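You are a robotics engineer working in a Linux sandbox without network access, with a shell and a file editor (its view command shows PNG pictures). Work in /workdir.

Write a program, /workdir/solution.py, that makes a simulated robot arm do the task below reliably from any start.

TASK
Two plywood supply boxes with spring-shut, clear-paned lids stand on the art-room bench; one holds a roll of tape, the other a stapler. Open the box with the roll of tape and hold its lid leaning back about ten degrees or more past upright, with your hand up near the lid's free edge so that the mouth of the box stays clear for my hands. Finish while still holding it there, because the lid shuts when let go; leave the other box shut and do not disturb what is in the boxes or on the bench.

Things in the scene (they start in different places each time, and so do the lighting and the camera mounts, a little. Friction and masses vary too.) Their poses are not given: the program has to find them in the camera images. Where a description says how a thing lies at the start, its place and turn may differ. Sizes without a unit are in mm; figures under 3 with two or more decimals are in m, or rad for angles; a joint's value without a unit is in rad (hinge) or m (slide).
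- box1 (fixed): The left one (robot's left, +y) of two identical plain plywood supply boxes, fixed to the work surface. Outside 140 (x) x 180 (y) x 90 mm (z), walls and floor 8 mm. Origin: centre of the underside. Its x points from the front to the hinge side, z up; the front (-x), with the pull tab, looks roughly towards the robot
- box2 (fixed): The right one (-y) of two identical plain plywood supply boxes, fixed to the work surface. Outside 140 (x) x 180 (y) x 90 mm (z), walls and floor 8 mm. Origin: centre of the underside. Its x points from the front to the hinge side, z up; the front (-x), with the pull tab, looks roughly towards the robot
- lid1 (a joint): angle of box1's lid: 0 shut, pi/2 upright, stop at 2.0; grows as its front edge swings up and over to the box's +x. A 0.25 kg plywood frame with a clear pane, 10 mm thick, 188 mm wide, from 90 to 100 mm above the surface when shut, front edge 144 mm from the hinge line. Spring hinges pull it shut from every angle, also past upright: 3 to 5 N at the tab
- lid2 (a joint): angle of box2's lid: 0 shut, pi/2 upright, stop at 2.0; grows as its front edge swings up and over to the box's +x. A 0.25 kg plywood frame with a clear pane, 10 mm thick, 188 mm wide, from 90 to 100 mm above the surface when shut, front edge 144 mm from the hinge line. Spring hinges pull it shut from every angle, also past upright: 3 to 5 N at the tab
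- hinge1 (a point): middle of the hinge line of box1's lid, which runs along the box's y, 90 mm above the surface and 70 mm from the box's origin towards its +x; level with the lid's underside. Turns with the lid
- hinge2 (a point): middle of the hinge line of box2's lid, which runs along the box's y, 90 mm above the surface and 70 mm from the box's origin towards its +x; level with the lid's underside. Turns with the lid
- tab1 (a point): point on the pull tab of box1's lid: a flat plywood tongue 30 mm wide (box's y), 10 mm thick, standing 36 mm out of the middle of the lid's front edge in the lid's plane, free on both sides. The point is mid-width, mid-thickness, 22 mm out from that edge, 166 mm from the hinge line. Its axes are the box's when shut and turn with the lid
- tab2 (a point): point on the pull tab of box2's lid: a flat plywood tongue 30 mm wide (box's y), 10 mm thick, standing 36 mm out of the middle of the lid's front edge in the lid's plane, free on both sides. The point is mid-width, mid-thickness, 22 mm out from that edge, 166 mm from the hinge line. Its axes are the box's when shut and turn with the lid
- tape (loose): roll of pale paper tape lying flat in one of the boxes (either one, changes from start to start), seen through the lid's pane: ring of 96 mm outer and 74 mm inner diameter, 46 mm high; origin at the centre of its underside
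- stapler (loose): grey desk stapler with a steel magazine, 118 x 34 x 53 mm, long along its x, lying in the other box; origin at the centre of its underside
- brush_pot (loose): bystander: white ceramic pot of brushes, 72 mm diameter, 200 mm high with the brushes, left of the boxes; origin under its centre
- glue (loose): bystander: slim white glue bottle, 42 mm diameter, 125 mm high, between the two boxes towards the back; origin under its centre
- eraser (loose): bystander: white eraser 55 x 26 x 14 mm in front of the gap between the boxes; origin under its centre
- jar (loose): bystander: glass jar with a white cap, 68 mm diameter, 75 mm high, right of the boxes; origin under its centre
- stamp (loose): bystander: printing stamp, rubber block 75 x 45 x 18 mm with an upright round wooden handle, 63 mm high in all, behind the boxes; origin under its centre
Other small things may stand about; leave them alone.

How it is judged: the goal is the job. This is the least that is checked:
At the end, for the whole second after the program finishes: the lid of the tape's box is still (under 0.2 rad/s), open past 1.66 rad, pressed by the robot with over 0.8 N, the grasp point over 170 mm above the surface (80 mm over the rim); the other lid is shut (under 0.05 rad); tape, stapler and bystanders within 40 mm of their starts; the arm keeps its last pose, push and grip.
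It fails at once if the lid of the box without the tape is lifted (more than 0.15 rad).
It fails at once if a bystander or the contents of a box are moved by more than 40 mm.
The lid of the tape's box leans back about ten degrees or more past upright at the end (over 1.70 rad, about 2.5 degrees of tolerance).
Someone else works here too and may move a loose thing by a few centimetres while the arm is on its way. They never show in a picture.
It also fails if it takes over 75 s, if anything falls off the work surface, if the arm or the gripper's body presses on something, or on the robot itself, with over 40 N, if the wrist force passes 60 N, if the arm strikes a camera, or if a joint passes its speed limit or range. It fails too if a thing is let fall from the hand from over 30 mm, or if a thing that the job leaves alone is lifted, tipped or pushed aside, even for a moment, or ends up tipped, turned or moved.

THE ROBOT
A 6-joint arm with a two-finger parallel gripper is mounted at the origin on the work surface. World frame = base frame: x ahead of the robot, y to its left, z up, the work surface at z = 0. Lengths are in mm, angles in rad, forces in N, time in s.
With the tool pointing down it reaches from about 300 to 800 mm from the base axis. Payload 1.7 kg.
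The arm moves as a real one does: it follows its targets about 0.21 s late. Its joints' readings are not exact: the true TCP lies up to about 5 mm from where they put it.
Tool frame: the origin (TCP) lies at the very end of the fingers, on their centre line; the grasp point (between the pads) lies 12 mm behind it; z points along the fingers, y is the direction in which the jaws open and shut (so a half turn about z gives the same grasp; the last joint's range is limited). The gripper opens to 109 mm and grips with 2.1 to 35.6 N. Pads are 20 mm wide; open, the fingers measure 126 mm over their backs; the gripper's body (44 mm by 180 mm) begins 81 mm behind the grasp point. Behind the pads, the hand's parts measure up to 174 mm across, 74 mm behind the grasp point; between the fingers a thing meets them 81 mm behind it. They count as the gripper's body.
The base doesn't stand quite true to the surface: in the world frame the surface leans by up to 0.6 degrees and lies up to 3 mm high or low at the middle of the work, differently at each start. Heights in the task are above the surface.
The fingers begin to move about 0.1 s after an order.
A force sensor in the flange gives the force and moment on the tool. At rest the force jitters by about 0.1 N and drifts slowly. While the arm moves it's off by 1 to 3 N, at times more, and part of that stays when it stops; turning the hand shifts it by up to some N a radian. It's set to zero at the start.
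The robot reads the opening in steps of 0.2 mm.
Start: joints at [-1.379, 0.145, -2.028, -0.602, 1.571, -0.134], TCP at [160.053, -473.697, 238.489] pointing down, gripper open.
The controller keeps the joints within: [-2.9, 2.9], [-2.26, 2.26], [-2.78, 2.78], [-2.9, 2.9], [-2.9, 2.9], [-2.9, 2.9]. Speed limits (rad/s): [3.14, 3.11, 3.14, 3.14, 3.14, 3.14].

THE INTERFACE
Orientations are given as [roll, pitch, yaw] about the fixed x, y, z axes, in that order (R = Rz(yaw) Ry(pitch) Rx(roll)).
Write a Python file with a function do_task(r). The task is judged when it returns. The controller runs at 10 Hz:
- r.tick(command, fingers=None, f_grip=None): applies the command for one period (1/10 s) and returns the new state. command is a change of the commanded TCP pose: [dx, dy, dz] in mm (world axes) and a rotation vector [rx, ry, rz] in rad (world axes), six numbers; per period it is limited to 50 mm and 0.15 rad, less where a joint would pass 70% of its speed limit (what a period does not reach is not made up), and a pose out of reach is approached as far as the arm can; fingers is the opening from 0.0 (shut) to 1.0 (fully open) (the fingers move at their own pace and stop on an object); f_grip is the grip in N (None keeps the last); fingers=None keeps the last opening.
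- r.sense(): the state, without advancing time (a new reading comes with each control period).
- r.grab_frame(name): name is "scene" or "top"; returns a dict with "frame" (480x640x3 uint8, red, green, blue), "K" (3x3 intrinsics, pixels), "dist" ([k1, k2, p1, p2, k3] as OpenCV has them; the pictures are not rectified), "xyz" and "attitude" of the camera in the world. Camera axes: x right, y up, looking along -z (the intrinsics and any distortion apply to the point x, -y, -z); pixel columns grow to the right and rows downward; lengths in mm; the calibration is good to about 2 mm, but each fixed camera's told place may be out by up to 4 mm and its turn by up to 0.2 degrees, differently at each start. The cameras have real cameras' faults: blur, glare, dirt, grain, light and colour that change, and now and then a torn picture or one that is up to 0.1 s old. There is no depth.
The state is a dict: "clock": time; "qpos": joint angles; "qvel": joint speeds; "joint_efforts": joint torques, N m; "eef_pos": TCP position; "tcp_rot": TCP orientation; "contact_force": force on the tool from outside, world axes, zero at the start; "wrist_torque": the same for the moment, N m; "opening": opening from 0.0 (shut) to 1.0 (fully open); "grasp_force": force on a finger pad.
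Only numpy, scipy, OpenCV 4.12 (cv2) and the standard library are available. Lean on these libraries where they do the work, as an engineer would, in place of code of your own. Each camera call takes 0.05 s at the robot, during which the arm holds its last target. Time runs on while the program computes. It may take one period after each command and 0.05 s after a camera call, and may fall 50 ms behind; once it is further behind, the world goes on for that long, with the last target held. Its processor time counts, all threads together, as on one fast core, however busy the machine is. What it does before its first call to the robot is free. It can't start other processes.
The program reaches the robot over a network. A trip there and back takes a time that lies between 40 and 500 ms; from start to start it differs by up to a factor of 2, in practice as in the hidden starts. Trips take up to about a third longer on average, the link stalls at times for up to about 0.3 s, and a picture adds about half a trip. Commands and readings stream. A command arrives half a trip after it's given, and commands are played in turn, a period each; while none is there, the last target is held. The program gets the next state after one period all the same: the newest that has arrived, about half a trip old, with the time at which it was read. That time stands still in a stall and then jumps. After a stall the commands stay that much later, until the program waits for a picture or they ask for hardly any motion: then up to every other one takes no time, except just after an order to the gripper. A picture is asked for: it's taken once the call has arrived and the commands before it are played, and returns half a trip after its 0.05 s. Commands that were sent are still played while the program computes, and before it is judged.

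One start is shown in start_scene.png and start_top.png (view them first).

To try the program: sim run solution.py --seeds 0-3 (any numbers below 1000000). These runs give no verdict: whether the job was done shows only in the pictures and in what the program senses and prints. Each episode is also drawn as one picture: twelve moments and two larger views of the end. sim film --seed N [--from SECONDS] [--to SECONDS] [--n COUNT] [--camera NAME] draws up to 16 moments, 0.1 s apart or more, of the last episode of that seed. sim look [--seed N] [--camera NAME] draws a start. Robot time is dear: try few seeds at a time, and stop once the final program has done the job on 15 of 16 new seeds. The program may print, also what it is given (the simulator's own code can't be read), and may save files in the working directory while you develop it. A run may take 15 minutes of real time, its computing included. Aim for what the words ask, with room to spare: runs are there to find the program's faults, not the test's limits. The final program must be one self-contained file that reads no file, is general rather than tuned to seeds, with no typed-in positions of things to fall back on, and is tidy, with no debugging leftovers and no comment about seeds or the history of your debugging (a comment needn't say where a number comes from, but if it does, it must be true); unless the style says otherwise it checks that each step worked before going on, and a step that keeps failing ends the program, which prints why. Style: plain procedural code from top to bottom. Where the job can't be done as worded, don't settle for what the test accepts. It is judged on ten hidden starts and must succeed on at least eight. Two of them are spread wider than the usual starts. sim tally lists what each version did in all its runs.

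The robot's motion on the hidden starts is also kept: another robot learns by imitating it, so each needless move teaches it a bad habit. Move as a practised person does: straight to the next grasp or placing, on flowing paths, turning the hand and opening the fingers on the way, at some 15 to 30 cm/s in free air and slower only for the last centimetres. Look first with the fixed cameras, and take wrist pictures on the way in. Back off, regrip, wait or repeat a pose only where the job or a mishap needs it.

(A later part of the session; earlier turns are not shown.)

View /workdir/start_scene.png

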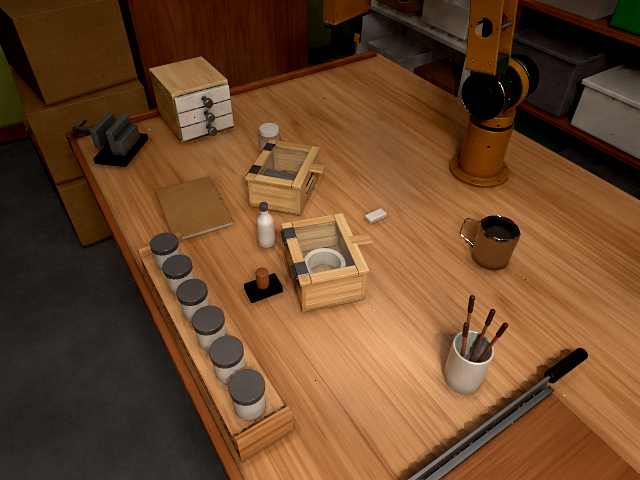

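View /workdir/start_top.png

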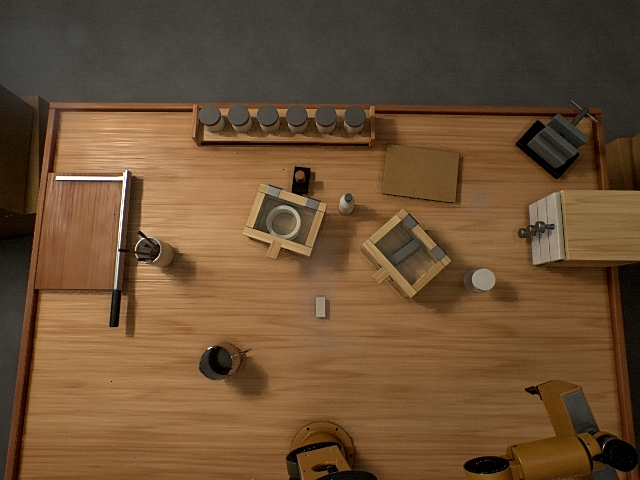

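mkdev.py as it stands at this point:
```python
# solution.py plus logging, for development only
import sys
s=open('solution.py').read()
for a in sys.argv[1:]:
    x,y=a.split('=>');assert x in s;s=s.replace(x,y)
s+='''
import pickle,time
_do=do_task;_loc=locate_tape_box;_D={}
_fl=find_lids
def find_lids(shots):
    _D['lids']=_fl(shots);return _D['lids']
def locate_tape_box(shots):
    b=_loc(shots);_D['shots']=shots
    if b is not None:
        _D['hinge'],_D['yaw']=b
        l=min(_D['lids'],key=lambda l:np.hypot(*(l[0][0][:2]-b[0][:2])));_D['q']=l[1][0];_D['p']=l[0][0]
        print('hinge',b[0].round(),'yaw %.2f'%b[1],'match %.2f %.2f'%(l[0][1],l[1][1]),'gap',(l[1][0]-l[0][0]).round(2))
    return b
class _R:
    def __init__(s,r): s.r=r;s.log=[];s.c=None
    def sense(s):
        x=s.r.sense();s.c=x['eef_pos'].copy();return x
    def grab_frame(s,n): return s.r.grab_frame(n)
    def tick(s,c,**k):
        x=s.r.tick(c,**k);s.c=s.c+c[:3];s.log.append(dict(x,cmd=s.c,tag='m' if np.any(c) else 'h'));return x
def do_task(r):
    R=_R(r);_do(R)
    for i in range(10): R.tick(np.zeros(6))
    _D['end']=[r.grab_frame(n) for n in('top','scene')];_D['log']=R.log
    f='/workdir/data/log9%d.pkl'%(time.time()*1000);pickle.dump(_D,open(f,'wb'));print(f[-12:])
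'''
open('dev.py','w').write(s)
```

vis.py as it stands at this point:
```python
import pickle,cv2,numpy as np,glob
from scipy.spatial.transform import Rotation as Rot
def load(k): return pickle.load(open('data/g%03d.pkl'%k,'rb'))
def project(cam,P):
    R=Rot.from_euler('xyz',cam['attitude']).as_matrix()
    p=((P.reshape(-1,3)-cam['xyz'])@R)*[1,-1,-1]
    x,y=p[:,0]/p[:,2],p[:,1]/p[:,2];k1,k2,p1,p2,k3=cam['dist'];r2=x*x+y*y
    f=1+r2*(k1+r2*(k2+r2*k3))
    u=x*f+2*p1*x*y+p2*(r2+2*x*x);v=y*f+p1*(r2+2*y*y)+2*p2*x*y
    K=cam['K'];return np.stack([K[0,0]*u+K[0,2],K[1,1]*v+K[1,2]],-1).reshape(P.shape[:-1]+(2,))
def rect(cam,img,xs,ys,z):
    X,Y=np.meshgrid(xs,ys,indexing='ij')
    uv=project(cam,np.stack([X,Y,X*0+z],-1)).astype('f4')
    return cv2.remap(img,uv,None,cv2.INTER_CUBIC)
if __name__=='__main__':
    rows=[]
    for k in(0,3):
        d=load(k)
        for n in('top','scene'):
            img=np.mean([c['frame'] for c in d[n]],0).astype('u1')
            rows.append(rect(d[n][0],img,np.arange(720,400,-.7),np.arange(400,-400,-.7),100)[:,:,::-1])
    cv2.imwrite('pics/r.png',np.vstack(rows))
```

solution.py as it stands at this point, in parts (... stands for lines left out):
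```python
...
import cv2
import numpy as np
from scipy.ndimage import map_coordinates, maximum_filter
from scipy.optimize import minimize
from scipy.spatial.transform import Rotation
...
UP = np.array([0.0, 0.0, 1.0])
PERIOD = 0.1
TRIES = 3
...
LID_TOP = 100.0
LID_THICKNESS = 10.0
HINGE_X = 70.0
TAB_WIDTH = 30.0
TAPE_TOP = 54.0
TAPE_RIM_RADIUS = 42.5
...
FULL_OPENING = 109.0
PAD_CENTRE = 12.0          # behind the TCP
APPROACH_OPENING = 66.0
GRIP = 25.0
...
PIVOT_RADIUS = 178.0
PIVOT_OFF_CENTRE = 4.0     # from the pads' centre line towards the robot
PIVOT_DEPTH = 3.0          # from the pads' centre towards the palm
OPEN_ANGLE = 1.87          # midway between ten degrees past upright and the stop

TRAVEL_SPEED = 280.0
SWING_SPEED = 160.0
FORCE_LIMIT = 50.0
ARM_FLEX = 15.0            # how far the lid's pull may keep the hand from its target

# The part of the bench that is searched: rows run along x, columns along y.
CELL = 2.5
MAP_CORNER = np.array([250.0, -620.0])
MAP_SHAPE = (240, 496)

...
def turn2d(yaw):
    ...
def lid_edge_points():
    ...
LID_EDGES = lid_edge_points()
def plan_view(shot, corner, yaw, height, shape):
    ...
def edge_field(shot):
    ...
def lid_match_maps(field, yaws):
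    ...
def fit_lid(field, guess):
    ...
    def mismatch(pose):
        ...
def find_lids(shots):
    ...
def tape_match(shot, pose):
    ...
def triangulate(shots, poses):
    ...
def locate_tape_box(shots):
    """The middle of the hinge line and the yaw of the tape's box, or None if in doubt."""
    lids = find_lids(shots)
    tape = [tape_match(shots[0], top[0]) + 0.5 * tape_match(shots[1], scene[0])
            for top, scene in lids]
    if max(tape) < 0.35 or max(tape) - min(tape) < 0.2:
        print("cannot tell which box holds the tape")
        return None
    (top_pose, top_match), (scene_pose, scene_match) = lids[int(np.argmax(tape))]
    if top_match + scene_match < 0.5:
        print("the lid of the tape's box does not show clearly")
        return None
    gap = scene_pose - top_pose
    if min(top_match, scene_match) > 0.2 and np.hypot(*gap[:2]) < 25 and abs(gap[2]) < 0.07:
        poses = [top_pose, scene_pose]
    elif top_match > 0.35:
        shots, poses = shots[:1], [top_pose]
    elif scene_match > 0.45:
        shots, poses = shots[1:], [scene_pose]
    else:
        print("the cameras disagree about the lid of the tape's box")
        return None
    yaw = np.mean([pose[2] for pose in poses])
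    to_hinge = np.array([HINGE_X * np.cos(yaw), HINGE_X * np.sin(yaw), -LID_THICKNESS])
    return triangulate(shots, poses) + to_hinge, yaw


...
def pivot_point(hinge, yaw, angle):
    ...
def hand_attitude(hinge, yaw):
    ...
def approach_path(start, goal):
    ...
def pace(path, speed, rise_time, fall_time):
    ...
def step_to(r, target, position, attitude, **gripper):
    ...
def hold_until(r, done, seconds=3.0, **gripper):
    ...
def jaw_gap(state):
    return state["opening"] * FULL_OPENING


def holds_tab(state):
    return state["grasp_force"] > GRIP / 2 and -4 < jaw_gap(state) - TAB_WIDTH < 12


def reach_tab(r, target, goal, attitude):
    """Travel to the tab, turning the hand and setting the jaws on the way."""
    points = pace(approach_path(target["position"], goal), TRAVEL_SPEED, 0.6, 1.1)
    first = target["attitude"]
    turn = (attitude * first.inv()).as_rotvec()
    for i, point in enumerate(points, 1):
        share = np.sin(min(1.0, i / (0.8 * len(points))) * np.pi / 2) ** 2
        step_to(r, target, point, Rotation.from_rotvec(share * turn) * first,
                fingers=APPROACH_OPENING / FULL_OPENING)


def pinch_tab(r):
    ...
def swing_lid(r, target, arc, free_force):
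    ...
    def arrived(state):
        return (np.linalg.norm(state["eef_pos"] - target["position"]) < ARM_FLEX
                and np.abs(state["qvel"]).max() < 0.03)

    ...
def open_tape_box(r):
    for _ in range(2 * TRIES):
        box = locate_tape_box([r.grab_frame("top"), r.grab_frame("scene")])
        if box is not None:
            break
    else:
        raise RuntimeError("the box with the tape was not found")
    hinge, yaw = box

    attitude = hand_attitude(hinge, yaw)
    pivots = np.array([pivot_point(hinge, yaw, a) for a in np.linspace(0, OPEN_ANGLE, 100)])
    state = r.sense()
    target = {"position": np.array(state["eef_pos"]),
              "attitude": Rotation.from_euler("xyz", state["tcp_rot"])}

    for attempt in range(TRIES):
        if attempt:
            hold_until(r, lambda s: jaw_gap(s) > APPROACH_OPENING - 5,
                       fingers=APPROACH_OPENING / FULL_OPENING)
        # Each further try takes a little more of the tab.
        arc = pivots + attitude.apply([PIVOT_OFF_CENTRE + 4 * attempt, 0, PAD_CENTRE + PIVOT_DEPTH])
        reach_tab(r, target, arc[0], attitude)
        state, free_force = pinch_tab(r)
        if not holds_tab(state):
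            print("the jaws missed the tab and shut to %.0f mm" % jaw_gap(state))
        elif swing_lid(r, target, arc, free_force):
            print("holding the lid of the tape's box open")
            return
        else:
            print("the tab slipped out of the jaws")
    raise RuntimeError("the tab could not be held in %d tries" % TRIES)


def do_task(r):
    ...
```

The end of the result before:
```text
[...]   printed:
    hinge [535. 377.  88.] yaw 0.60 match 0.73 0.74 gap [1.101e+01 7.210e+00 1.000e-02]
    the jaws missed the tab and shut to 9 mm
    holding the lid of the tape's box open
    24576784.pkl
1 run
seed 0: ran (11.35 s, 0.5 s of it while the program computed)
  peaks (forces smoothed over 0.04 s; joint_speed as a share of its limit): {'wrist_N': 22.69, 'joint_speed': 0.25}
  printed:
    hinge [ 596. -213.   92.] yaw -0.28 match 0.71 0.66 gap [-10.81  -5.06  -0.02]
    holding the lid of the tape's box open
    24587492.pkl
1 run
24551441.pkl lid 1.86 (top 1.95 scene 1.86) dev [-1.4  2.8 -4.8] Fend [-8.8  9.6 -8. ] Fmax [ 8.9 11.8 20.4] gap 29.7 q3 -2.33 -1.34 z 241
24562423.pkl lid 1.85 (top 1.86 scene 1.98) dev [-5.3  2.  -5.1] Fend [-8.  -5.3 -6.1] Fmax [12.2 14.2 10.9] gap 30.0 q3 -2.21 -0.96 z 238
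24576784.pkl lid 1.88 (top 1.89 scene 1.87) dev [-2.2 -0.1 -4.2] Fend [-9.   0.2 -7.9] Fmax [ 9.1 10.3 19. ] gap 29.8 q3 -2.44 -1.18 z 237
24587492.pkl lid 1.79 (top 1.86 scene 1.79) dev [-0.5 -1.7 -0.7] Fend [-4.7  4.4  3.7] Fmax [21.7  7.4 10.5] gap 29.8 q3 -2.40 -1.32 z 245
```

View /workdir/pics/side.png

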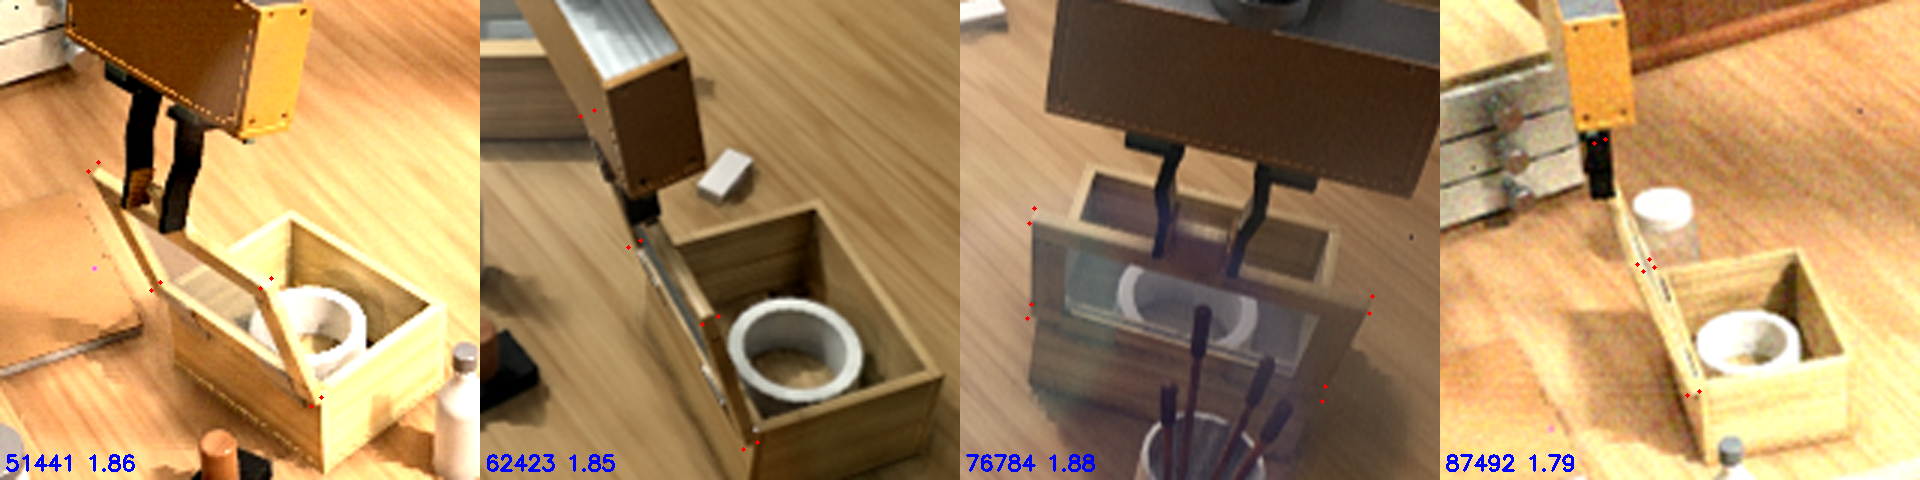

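```bash
cd /workdir; python3 - <<'E'
s=open('solution.py').read()
s=s.replace('''def reach_tab(''','''def near_target(state, target):
    return np.linalg.norm(state["eef_pos"] - target["position"]) < ARM_FLEX


def reach_tab(''')
s=s.replace('''        return (np.linalg.norm(state["eef_pos"] - target["position"]) < ARM_FLEX
                and np.abs(state["qvel"]).max() < 0.03)
''','''        return near_target(state, target) and np.abs(state["qvel"]).max() < 0.03
''')
s=s.replace('''        if not holds_tab(state):
            print("the jaws''','''        if not near_target(state, target):
            raise RuntimeError("the hand did not reach the tab")
        if not holds_tab(state):
            print("the jaws''')
s=s.replace("max(tape) < 0.35","max(tape) < 0.4").replace("# how far the lid's pull may keep the hand from its target","# how far the lid may pull the hand off its target")
open('solution.py','w').write(s)
E
python3 mkdev.py; sim run dev.py --seeds 1000-1007 | grep -v -e drawn -e printed; python3 meas.py -8
```

View /workdir/pics/side.png

```text
seed 1000: ran (12.06 s, 0.47 s of it while the program computed)
  peaks (forces smoothed over 0.04 s; joint_speed as a share of its limit): {'wrist_N': 17.04, 'joint_speed': 0.21}
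    hinge [644. -91.  91.] yaw 0.02 match 0.76 0.72 gap [-2.29 -5.54 -0.  ]
    holding the lid of the tape's box open
    24642178.pkl
seed 1001: ran (12.12 s, 0.47 s of it while the program computed)
  peaks (forces smoothed over 0.04 s; joint_speed as a share of its limit): {'wrist_N': 26.7, 'joint_speed': 0.23}
    hinge [553. 304.  90.] yaw 0.66 match 0.62 0.60 gap [-0.57 -0.47  0.02]
    holding the lid of the tape's box open
    24642927.pkl
seed 1002: ran (11.4 s, 0.47 s of it while the program computed)
  peaks (forces smoothed over 0.04 s; joint_speed as a share of its limit): {'wrist_N': 20.76, 'joint_speed': 0.22}
    hinge [ 588. -296.   90.] yaw -0.53 match 0.66 0.66 gap [-7.85  6.7  -0.  ]
    holding the lid of the tape's box open
    24642182.pkl
seed 1003: ran (10.97 s, 0.47 s of it while the program computed)
  peaks (forces smoothed over 0.04 s; joint_speed as a share of its limit): {'wrist_N': 14.65, 'joint_speed': 0.22}
    hinge [ 643. -191.   90.] yaw -0.19 match 0.65 0.59 gap [-1.44  2.7  -0.02]
    holding the lid of the tape's box open
    24641743.pkl
seed 1004: ran (11.59 s, 0.49 s of it while the program computed)
  peaks (forces smoothed over 0.04 s; joint_speed as a share of its limit): {'wrist_N': 34.5, 'joint_speed': 0.23}
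    hinge [596. 123.  88.] yaw 0.15 match 0.76 0.70 gap [ 4.09 14.14  0.  ]
    holding the lid of the tape's box open
    24650456.pkl
seed 1005: ran (11.01 s, 0.52 s of it while the program computed)
  peaks (forces smoothed over 0.04 s; joint_speed as a share of its limit): {'wrist_N': 23.48, 'joint_speed': 0.26}
    hinge [ 559. -205.   88.] yaw -0.64 match 0.65 0.69 gap [8.74 4.84 0.  ]
    holding the lid of the tape's box open
    24650665.pkl
seed 1006: ran (11.72 s, 0.51 s of it while the program computed)
  peaks (forces smoothed over 0.04 s; joint_speed as a share of its limit): {'wrist_N': 14.53, 'joint_speed': 0.24}
    hinge [557. 228.  90.] yaw 0.47 match 0.63 0.77 gap [ 0.95 -0.7   0.01]
    holding the lid of the tape's box open
    24650673.pkl
seed 1007: ran (12.62 s, 0.48 s of it while the program computed)
  peaks (forces smoothed over 0.04 s; joint_speed as a share of its limit): {'wrist_N': 20.13, 'joint_speed': 0.21}
    hinge [625. 235.  88.] yaw 0.08 match 0.78 0.67 gap [10.52  7.17  0.  ]
    holding the lid of the tape's box open
    24651537.pkl
8 run
24641743.pkl lid 1.83 (top 1.84 scene 1.82) dev [-1.7  1.9 -4.2] Fend [-6.5  5.6 -1.5] Fmax [12.7  8.7 15. ] gap 29.8 q3 -2.24 -1.09 z 239
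24642178.pkl lid 1.84 (top 1.85 scene 1.83) dev [-2.5  2.  -5.1] Fend [-7.2  5.9 -4.9] Fmax [11.9 16.1 16. ] gap 29.8 q3 -2.30 -1.20 z 239
24642182.pkl lid 1.85 (top 1.85 scene 1.85) dev [-2.8  1.4 -5.3] Fend [-7.4  4.4 -4.2] Fmax [13.5 17.4 12.7] gap 29.8 q3 -2.28 -1.15 z 238
24642927.pkl lid 1.85 (top 1.86 scene 1.85) dev [-2.2 -1.4 -2.2] Fend [-6.3 -3.4 -0.6] Fmax [13.5 22.  14.9] gap 29.8 q3 -2.39 -1.30 z 242
24650456.pkl lid 1.85 (top 1.84 scene 1.85) dev [-2.3 -0.8 -2.9] Fend [-6.2 -0.5 -2.4] Fmax [13.7 31.4 11.9] gap 29.8 q3 -2.46 -1.40 z 238
24650665.pkl lid 1.85 (top 1.85 scene 1.85) dev [-4.4  3.4 -5.1] Fend [-7.7  2.4 -5.4] Fmax [11.2 23.2 18.6] gap 29.8 q3 -2.47 -1.46 z 237
24650673.pkl lid 1.83 (top 1.50 scene 1.83) dev [-2.4  1.8 -3.3] Fend [-6.6  6.3 -2.4] Fmax [11.6 10.9 12.7] gap 29.8 q3 -2.48 -1.43 z 240
24651537.pkl lid 1.84 (top 1.84 scene 1.84) dev [-2.9  4.2 -3.4] Fend [-8.4  2.6 -6.7] Fmax [ 9.9 16.1 18.7] gap 29.8 q3 -2.33 -1.11 z 238
```

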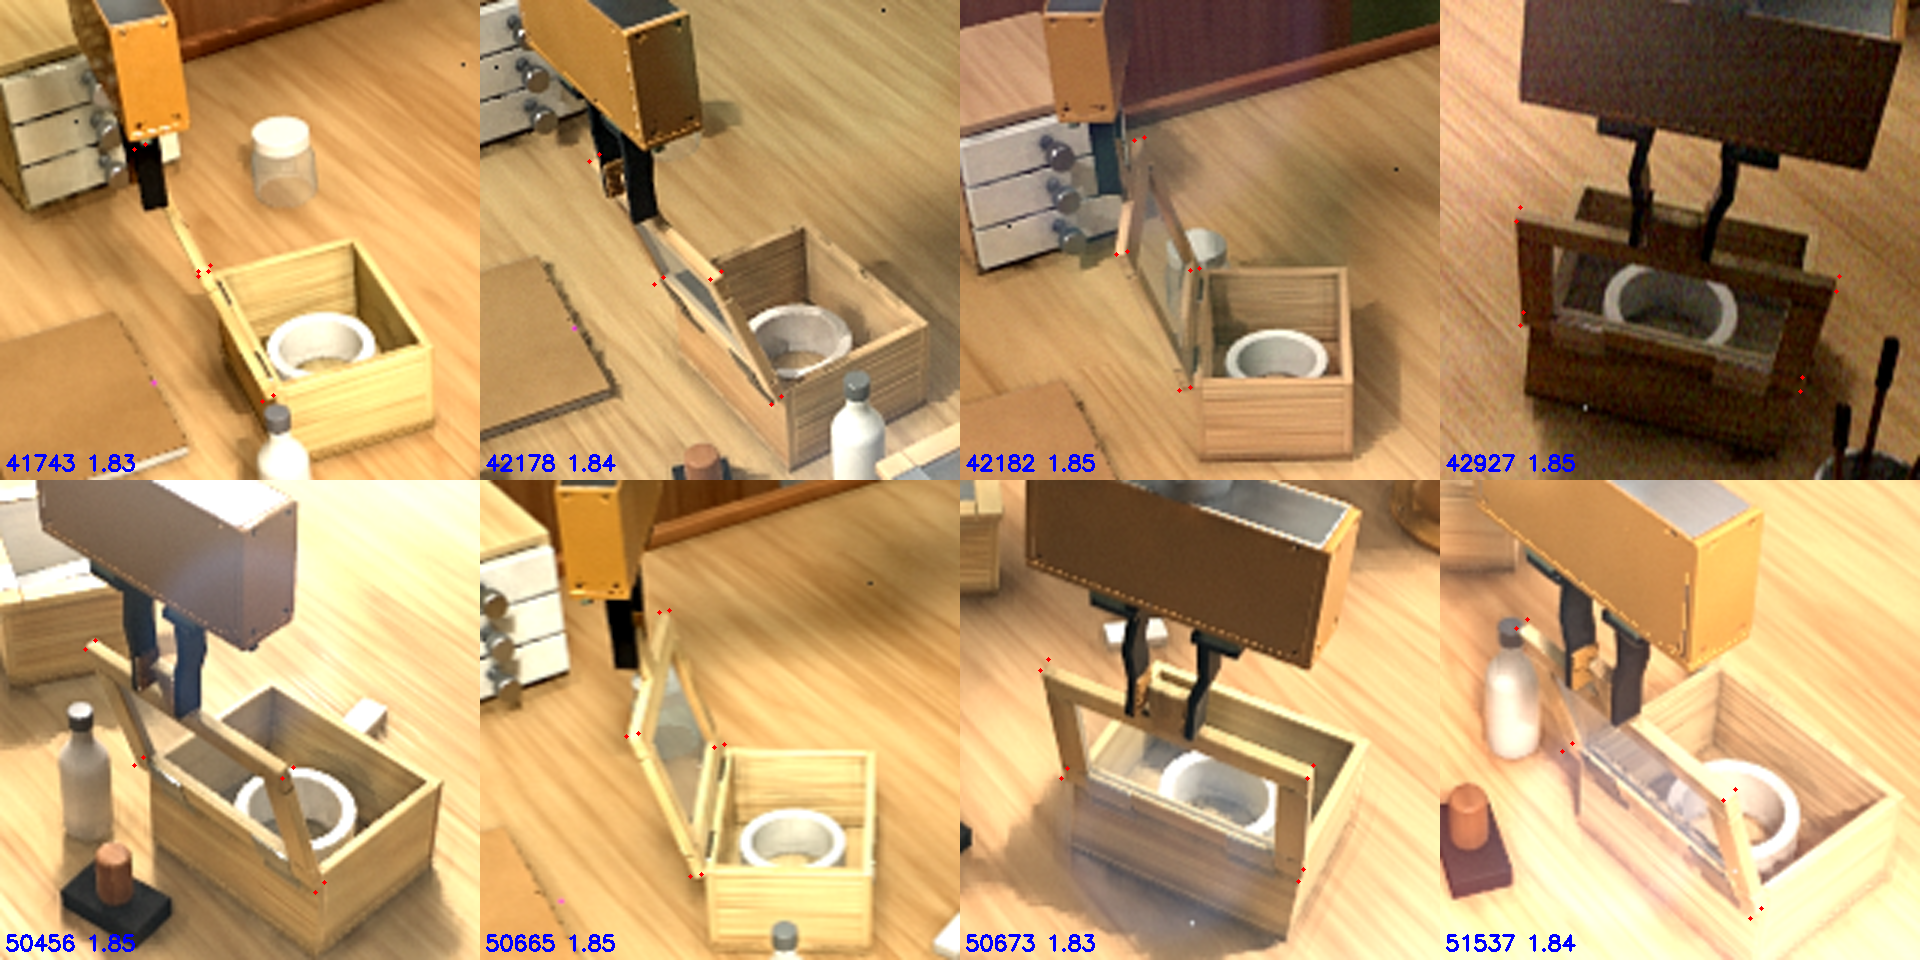

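```bash
cd /workdir; cat > lat.py <<'E'
from vis import *
rows=[];seen=set()
for f in sorted(glob.glob('data/log9*')):
    d=pickle.load(open(f,'rb'));y=d['yaw'];ey=np.array([-np.sin(y),np.cos(y),0]);ex=np.array([np.cos(y),np.sin(y),0]);L=d['log']
    key=round(y,4)
    if key in seen: continue
    seen.add(key)
    i=next(i for i,s in enumerate(L) if s['grasp_force']>20 and 28<s['opening']*109<31)
    tab=d['hinge']-174*ex;e=(L[i+1]['eef_pos']-tab)@ey
    t=lambda p:(np.r_[p[:2]-104*np.array([np.cos(p[2]),np.sin(p[2])]),0]-tab)@ey
    rows.append((e,t(d['p']),t(d['q']),y,d['hinge'][1]));print(np.round(rows[-1],2))
r=np.array(rows);print('mean',r[:,0].mean(),'sd',r[:,0].std(),'top only',(r[:,0]-r[:,1]).std(),'scene only',(r[:,0]-r[:,2]).std())
E
python3 lat.py
```

```text
[ 2.0600e+00 -2.7000e-01 -8.4000e-01 -7.6000e-01 -3.0245e+02]
[   1.15   -2.6    10.72   -0.67 -260.38]
[   0.33   -0.23   -5.89   -0.28 -213.07]
[  1.56   2.21  -4.82   0.29 138.55]
[   6.36    0.4     0.77   -0.49 -346.36]
[   2.4     1.16   -2.52   -0.38 -139.08]
[-4.8000e-01 -5.5000e-01  2.4500e+00 -4.0000e-02  1.7599e+02]
[ 3.6400e+00 -2.2000e+00  2.7600e+00 -1.0000e-01 -2.5716e+02]
[ -1.99  -2.97   3.22   0.22 -24.54]
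[-6.7000e-01  2.7000e-01  7.0000e-02 -2.0000e-01  2.1581e+02]
[ 2.6600e+00  3.2000e-01 -1.0100e+00  6.0000e-01  3.7717e+02]
[ 1.8400e+00 -1.5900e+00  2.4600e+00 -1.9000e-01 -1.9057e+02]
[ 2.320e+00  1.140e+00 -4.120e+00  2.000e-02 -9.149e+01]
[   4.42   -0.68    1.33   -0.53 -296.46]
[  5.53   0.9   -0.89   0.66 304.17]
[  7.3   -4.57   8.46   0.15 122.89]
[   4.45   -1.85    7.24   -0.64 -205.28]
[ -1.3    0.95  -0.93   0.47 227.52]
[ 3.7500e+00 -1.5000e+00  4.3700e+00  8.0000e-02  2.3525e+02]
mean 2.385835661902717 sd 2.5012219717828454 top only 3.2577027236615876 scene only 4.358000408868199
```

```bash
cd /workdir; sim run solution.py --seeds 1008-1015 | grep -v printed | tee out.txt | grep -v drawn; python3 - <<'E'
import cv2,numpy as np,re,glob,pickle
fs=re.findall(r'picture: (\S+)',open('out.txt').read());print(fs)
ims=[cv2.imread(f)[675:] for f in fs]
ims=[np.hstack([i[60:340,80:520],i[20:300,700:1100]]) for i in ims]
cv2.imwrite('pics/ends.png',np.vstack([np.hstack(ims[i:i+2]) for i in range(0,len(ims),2)]))
o=[]
for f in sorted(glob.glob('data/log9*'))[-8:]:
    d=pickle.load(open(f,'rb'));a,b=[cv2.cvtColor(c['frame'],cv2.COLOR_RGB2GRAY) for c in(d['shots'][1],d['end'][1])]
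    a,b=[np.clip(x*(130/np.median(x[100:400,150:560])),0,255).astype('u1') for x in(a,b)]
    o.append(np.dstack([a,a,b])[70:430,130:580])
cv2.imwrite('pics/diff.png',np.vstack([np.hstack(o[:4]),np.hstack(o[4:])]))
E
```

View /workdir/pics/ends.png

View /workdir/pics/diff.png

```text
seed 1008: ran (9.73 s, 0.5 s of it while the program computed)
  peaks (forces smoothed over 0.04 s; joint_speed as a share of its limit): {'wrist_N': 17.52, 'joint_speed': 0.26}
    holding the lid of the tape's box open
seed 1009: ran (9.7 s, 0.47 s of it while the program computed)
  peaks (forces smoothed over 0.04 s; joint_speed as a share of its limit): {'wrist_N': 20.42, 'joint_speed': 0.26}
    holding the lid of the tape's box open
seed 1010: ran (9.32 s, 0.48 s of it while the program computed)
  peaks (forces smoothed over 0.04 s; joint_speed as a share of its limit): {'wrist_N': 20.8, 'joint_speed': 0.21}
    holding the lid of the tape's box open
seed 1011: ran (10.59 s, 0.47 s of it while the program computed)
  peaks (forces smoothed over 0.04 s; joint_speed as a share of its limit): {'wrist_N': 18.93, 'joint_speed': 0.22}
    holding the lid of the tape's box open
seed 1012: ran (9.11 s, 0.48 s of it while the program computed)
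  peaks (forces smoothed over 0.04 s; joint_speed as a share of its limit): {'wrist_N': 20.78, 'joint_speed': 0.24}
    holding the lid of the tape's box open
seed 1013: ran (9.32 s, 0.49 s of it while the program computed)
  peaks (forces smoothed over 0.04 s; joint_speed as a share of its limit): {'wrist_N': 19.88, 'joint_speed': 0.24}
    holding the lid of the tape's box open
seed 1014: ran (9.84 s, 0.5 s of it while the program computed)
  peaks (forces smoothed over 0.04 s; joint_speed as a share of its limit): {'wrist_N': 24.03, 'joint_speed': 0.21}
    holding the lid of the tape's box open
seed 1015: ran (10.65 s, 0.48 s of it while the program computed)
  peaks (forces smoothed over 0.04 s; joint_speed as a share of its limit): {'wrist_N': 20.72, 'joint_speed': 0.22}
    holding the lid of the tape's box open
8 run
['/workdir/pics/film_54_1008.png', '/workdir/pics/film_54_1009.png', '/workdir/pics/film_54_1010.png', '/workdir/pics/film_54_1011.png', '/workdir/pics/film_54_1012.png', '/workdir/pics/film_54_1013.png', '/workdir/pics/film_54_1014.png', '/workdir/pics/film_54_1015.png']
```

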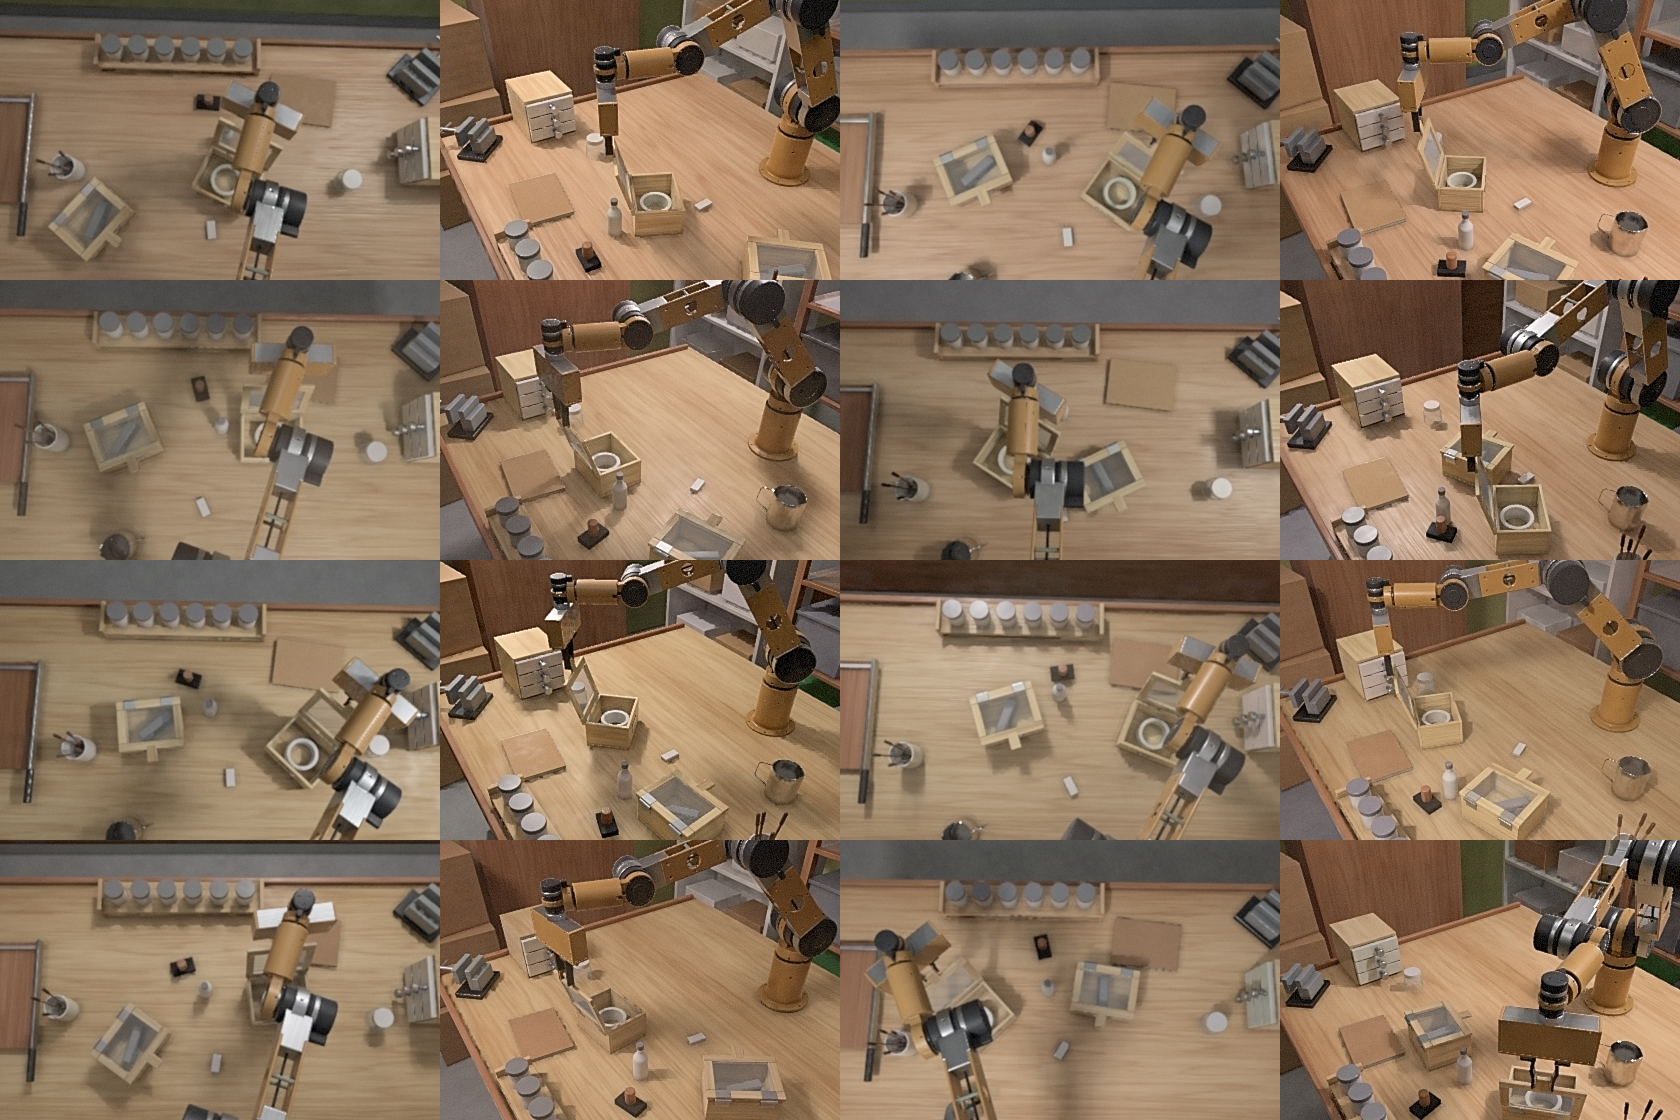

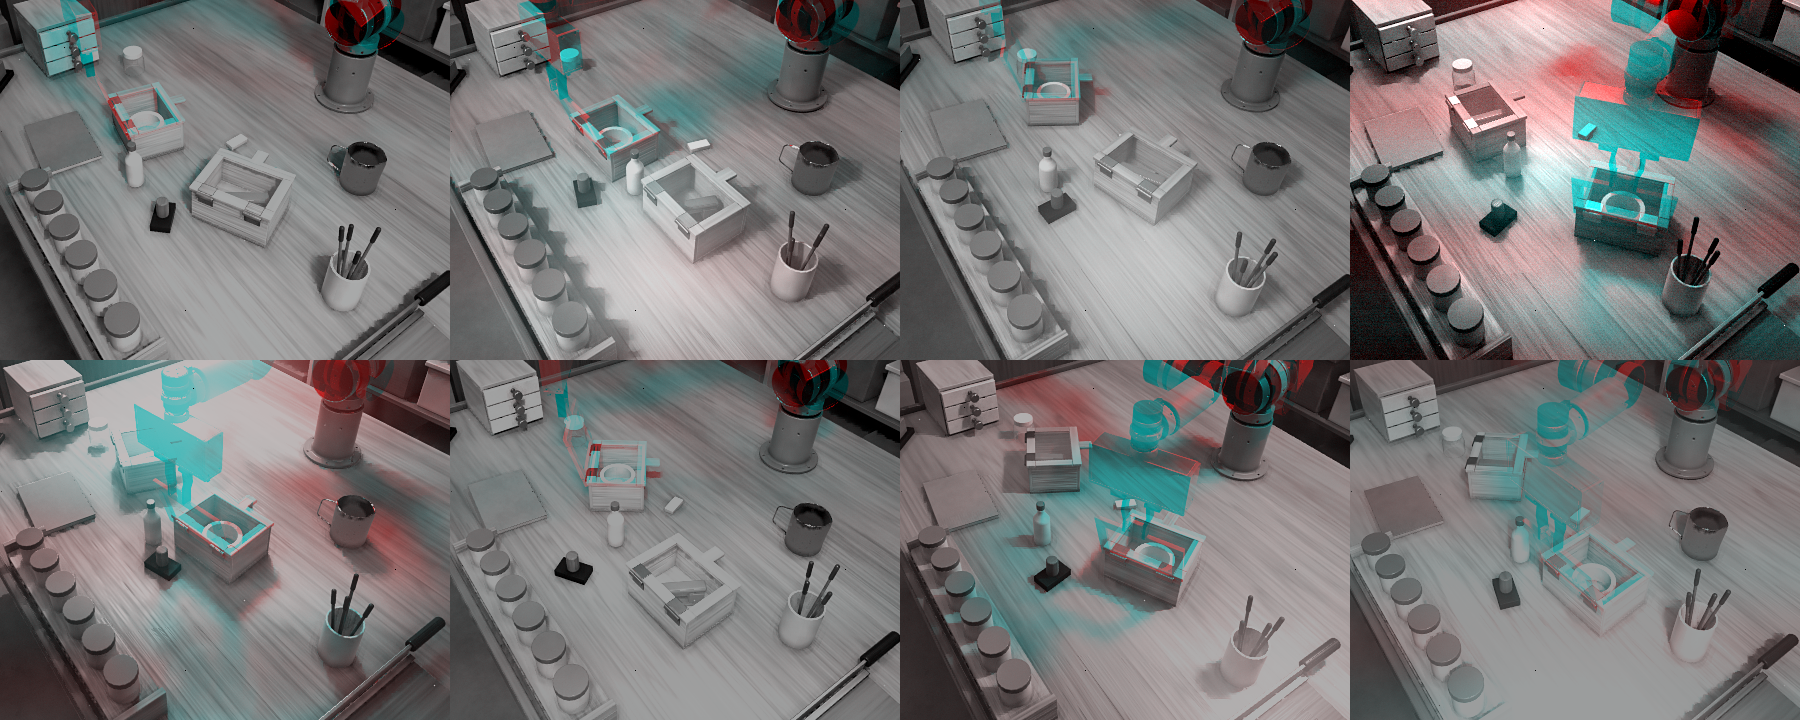

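```bash
cd /workdir; sim film --seed 1015 --from 3.5 --to 10 --n 9 --camera scene; sim tally; sed -n '/moving/,$p' solution.py; rm -f try1.py try2.py mk1.py t.py out.txt
```

```text
picture: /workdir/pics/part_1_1015.png
version 1, grab.py: 24 runs, on seeds 0-23; peak wrist force 0 N, highest fall 0 mm, largest shift of a thing to be left alone 0 mm
version 2, try1.py: 1 runs, on seeds 0; peak wrist force 13 N, highest fall 0 mm, largest shift of a thing to be left alone 0 mm
version 3, try2.py: 1 runs, on seeds 0; peak wrist force 14 N, highest fall 0 mm, largest shift of a thing to be left alone 0 mm
version 4, dev.py: 8 runs, on seeds 0-7; peak wrist force 28 N, highest fall 0 mm, largest shift of a thing to be left alone 0 mm
version 5, dev.py: 1 runs, on seeds 9; peak wrist force 20 N, highest fall 0 mm, largest shift of a thing to be left alone 0 mm
version 6, dev.py: 1 runs, on seeds 15; peak wrist force 18 N, highest fall 0 mm, largest shift of a thing to be left alone 0 mm
version 7, dev.py: 1 runs, on seeds 16; peak wrist force 21 N, highest fall 0 mm, largest shift of a thing to be left alone 0 mm
version 8, dev.py: 1 runs, on seeds 0; peak wrist force 23 N, highest fall 0 mm, largest shift of a thing to be left alone 0 mm
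version 9, dev.py: 8 runs, on seeds 1000-1007; peak wrist force 34 N, highest fall 0 mm, largest shift of a thing to be left alone 0 mm
version 10, solution.py as it stands: 8 runs, on seeds 1008-1015; peak wrist force 24 N, highest fall 0 mm, largest shift of a thing to be left alone 0 mm
# ---------------------------------------------------------------- moving

def step_to(r, target, position, attitude, **gripper):
    """Command a pose for one period; `target` keeps the pose commanded so far."""
    turn = (attitude * target["attitude"].inv()).as_rotvec()
    state = r.tick(np.append(position - target["position"], turn), **gripper)
    target.update(position=position, attitude=attitude)
    return state


def hold_until(r, done, seconds=3.0, **gripper):
    """Stay put until `done(state)` or the time is up, and return the last state."""
    for _ in range(round(seconds / PERIOD)):
        state = r.tick(np.zeros(6), **gripper)
        if done(state):
            break
    return state


def jaw_gap(state):
    return state["opening"] * FULL_OPENING


def holds_tab(state):
    return state["grasp_force"] > GRIP / 2 and -4 < jaw_gap(state) - TAB_WIDTH < 12


def near_target(state, target):
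    return np.linalg.norm(state["eef_pos"] - target["position"]) < ARM_FLEX


def reach_tab(r, target, goal, attitude):
    """Travel to the tab, turning the hand and setting the jaws on the way."""
    points = pace(approach_path(target["position"], goal), TRAVEL_SPEED, 0.6, 1.1)
    first = target["attitude"]
    turn = (attitude * first.inv()).as_rotvec()
    for i, point in enumerate(points, 1):
        share = np.sin(min(1.0, i / (0.8 * len(points))) * np.pi / 2) ** 2
        step_to(r, target, point, Rotation.from_rotvec(share * turn) * first,
                fingers=APPROACH_OPENING / FULL_OPENING)


def pinch_tab(r):
    """Shut the jaws; return the state then and the force reading from before they touched."""
    state = r.tick(np.zeros(6))
    free_forces = [state["contact_force"]]
    for _ in range(30):
        state = r.tick(np.zeros(6), fingers=0.0, f_grip=GRIP)
        if jaw_gap(state) > APPROACH_OPENING - 10:
            free_forces.append(state["contact_force"])
        elif state["grasp_force"] > GRIP / 2 or jaw_gap(state) < TAB_WIDTH / 2:
            break
    return state, np.mean(free_forces[-4:], axis=0)


def swing_lid(r, target, arc, free_force):
    """Carry the tab along the arc, yielding along the hinge; True if it is held at the end."""
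    attitude = target["attitude"]
    sideways = attitude.apply([0, 1, 0])
    give = 0.0
    for point in pace(arc, SWING_SPEED, 0.7, 0.8):
        state = step_to(r, target, point + give * sideways, attitude)
        force = state["contact_force"] - free_force
        if np.linalg.norm(force) > FORCE_LIMIT:
            raise RuntimeError("the lid resists with %.0f N" % np.linalg.norm(force))
        if jaw_gap(state) < TAB_WIDTH / 2:
            return False
        push = force @ sideways
        give += 0.025 * (push - np.clip(push, -2, 2))

    def arrived(state):
        return near_target(state, target) and np.abs(state["qvel"]).max() < 0.03

    state = hold_until(r, arrived)
    if not arrived(state):
        raise RuntimeError("the hand did not reach the end of the lid's swing")
    return holds_tab(state)


# ---------------------------------------------------------------- the job

def open_tape_box(r):
    for _ in range(2 * TRIES):
        box = locate_tape_box([r.grab_frame("top"), r.grab_frame("scene")])
        if box is not None:
            break
    else:
        raise RuntimeError("the box with the tape was not found")
    hinge, yaw = box

    attitude = hand_attitude(hinge, yaw)
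    pivots = np.array([pivot_point(hinge, yaw, a) for a in np.linspace(0, OPEN_ANGLE, 100)])
    state = r.sense()
    target = {"position": np.array(state["eef_pos"]),
              "attitude": Rotation.from_euler("xyz", state["tcp_rot"])}

    for attempt in range(TRIES):
        if attempt:
            hold_until(r, lambda s: jaw_gap(s) > APPROACH_OPENING - 5,
                       fingers=APPROACH_OPENING / FULL_OPENING)
        # Each further try takes a little more of the tab.
        arc = pivots + attitude.apply([PIVOT_OFF_CENTRE + 4 * attempt, 0, PAD_CENTRE + PIVOT_DEPTH])
        reach_tab(r, target, arc[0], attitude)
        state, free_force = pinch_tab(r)
        if not near_target(state, target):
            raise RuntimeError("the hand did not reach the tab")
        if not holds_tab(state):
            print("the jaws missed the tab and shut to %.0f mm" % jaw_gap(state))
        elif swing_lid(r, target, arc, free_force):
            print("holding the lid of the tape's box open")
            return
        else:
            print("the tab slipped out of the jaws")
    raise RuntimeError("the tab could not be held in %d tries" % TRIES)


def do_task(r):
    try:
        open_tape_box(r)
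    except RuntimeError as reason:
        print("stopped:", reason)
```

View /workdir/pics/part_1_1015.png

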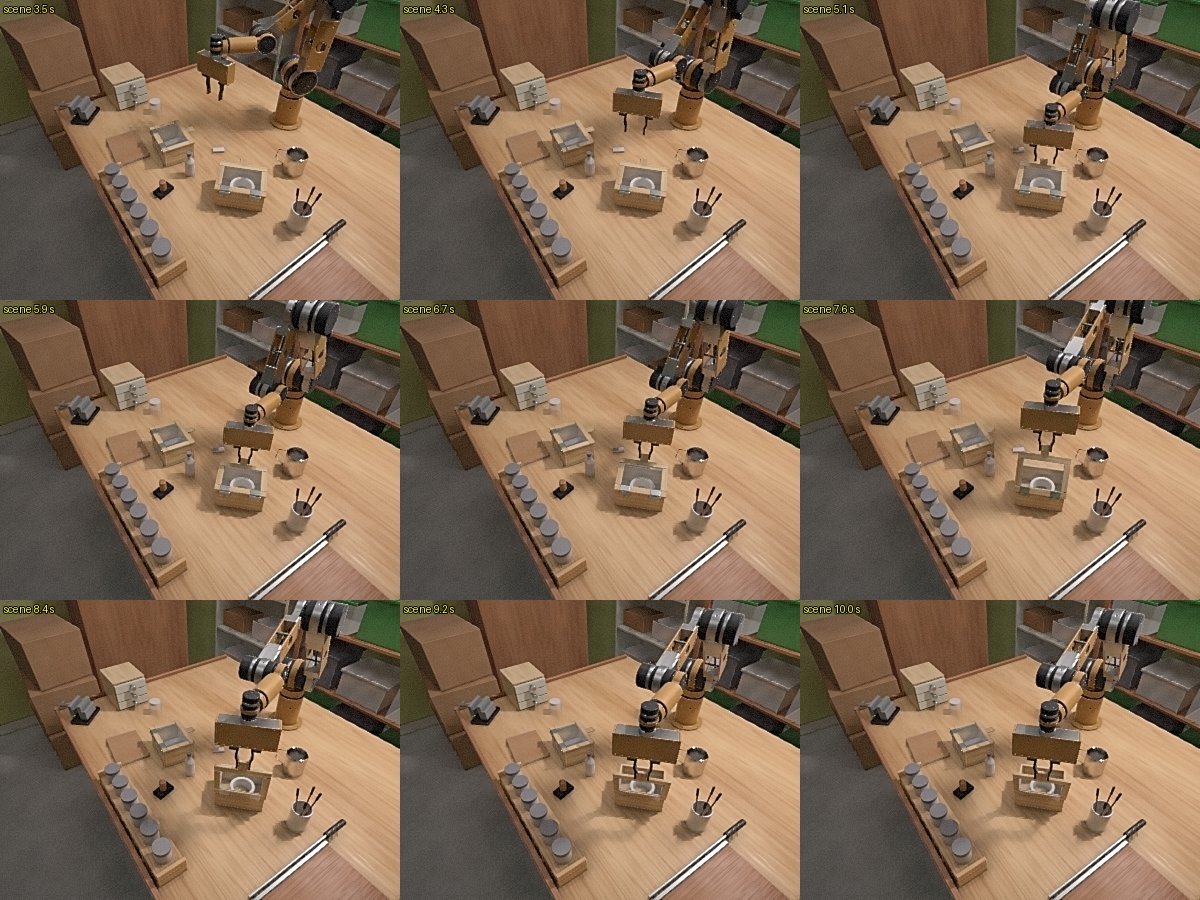

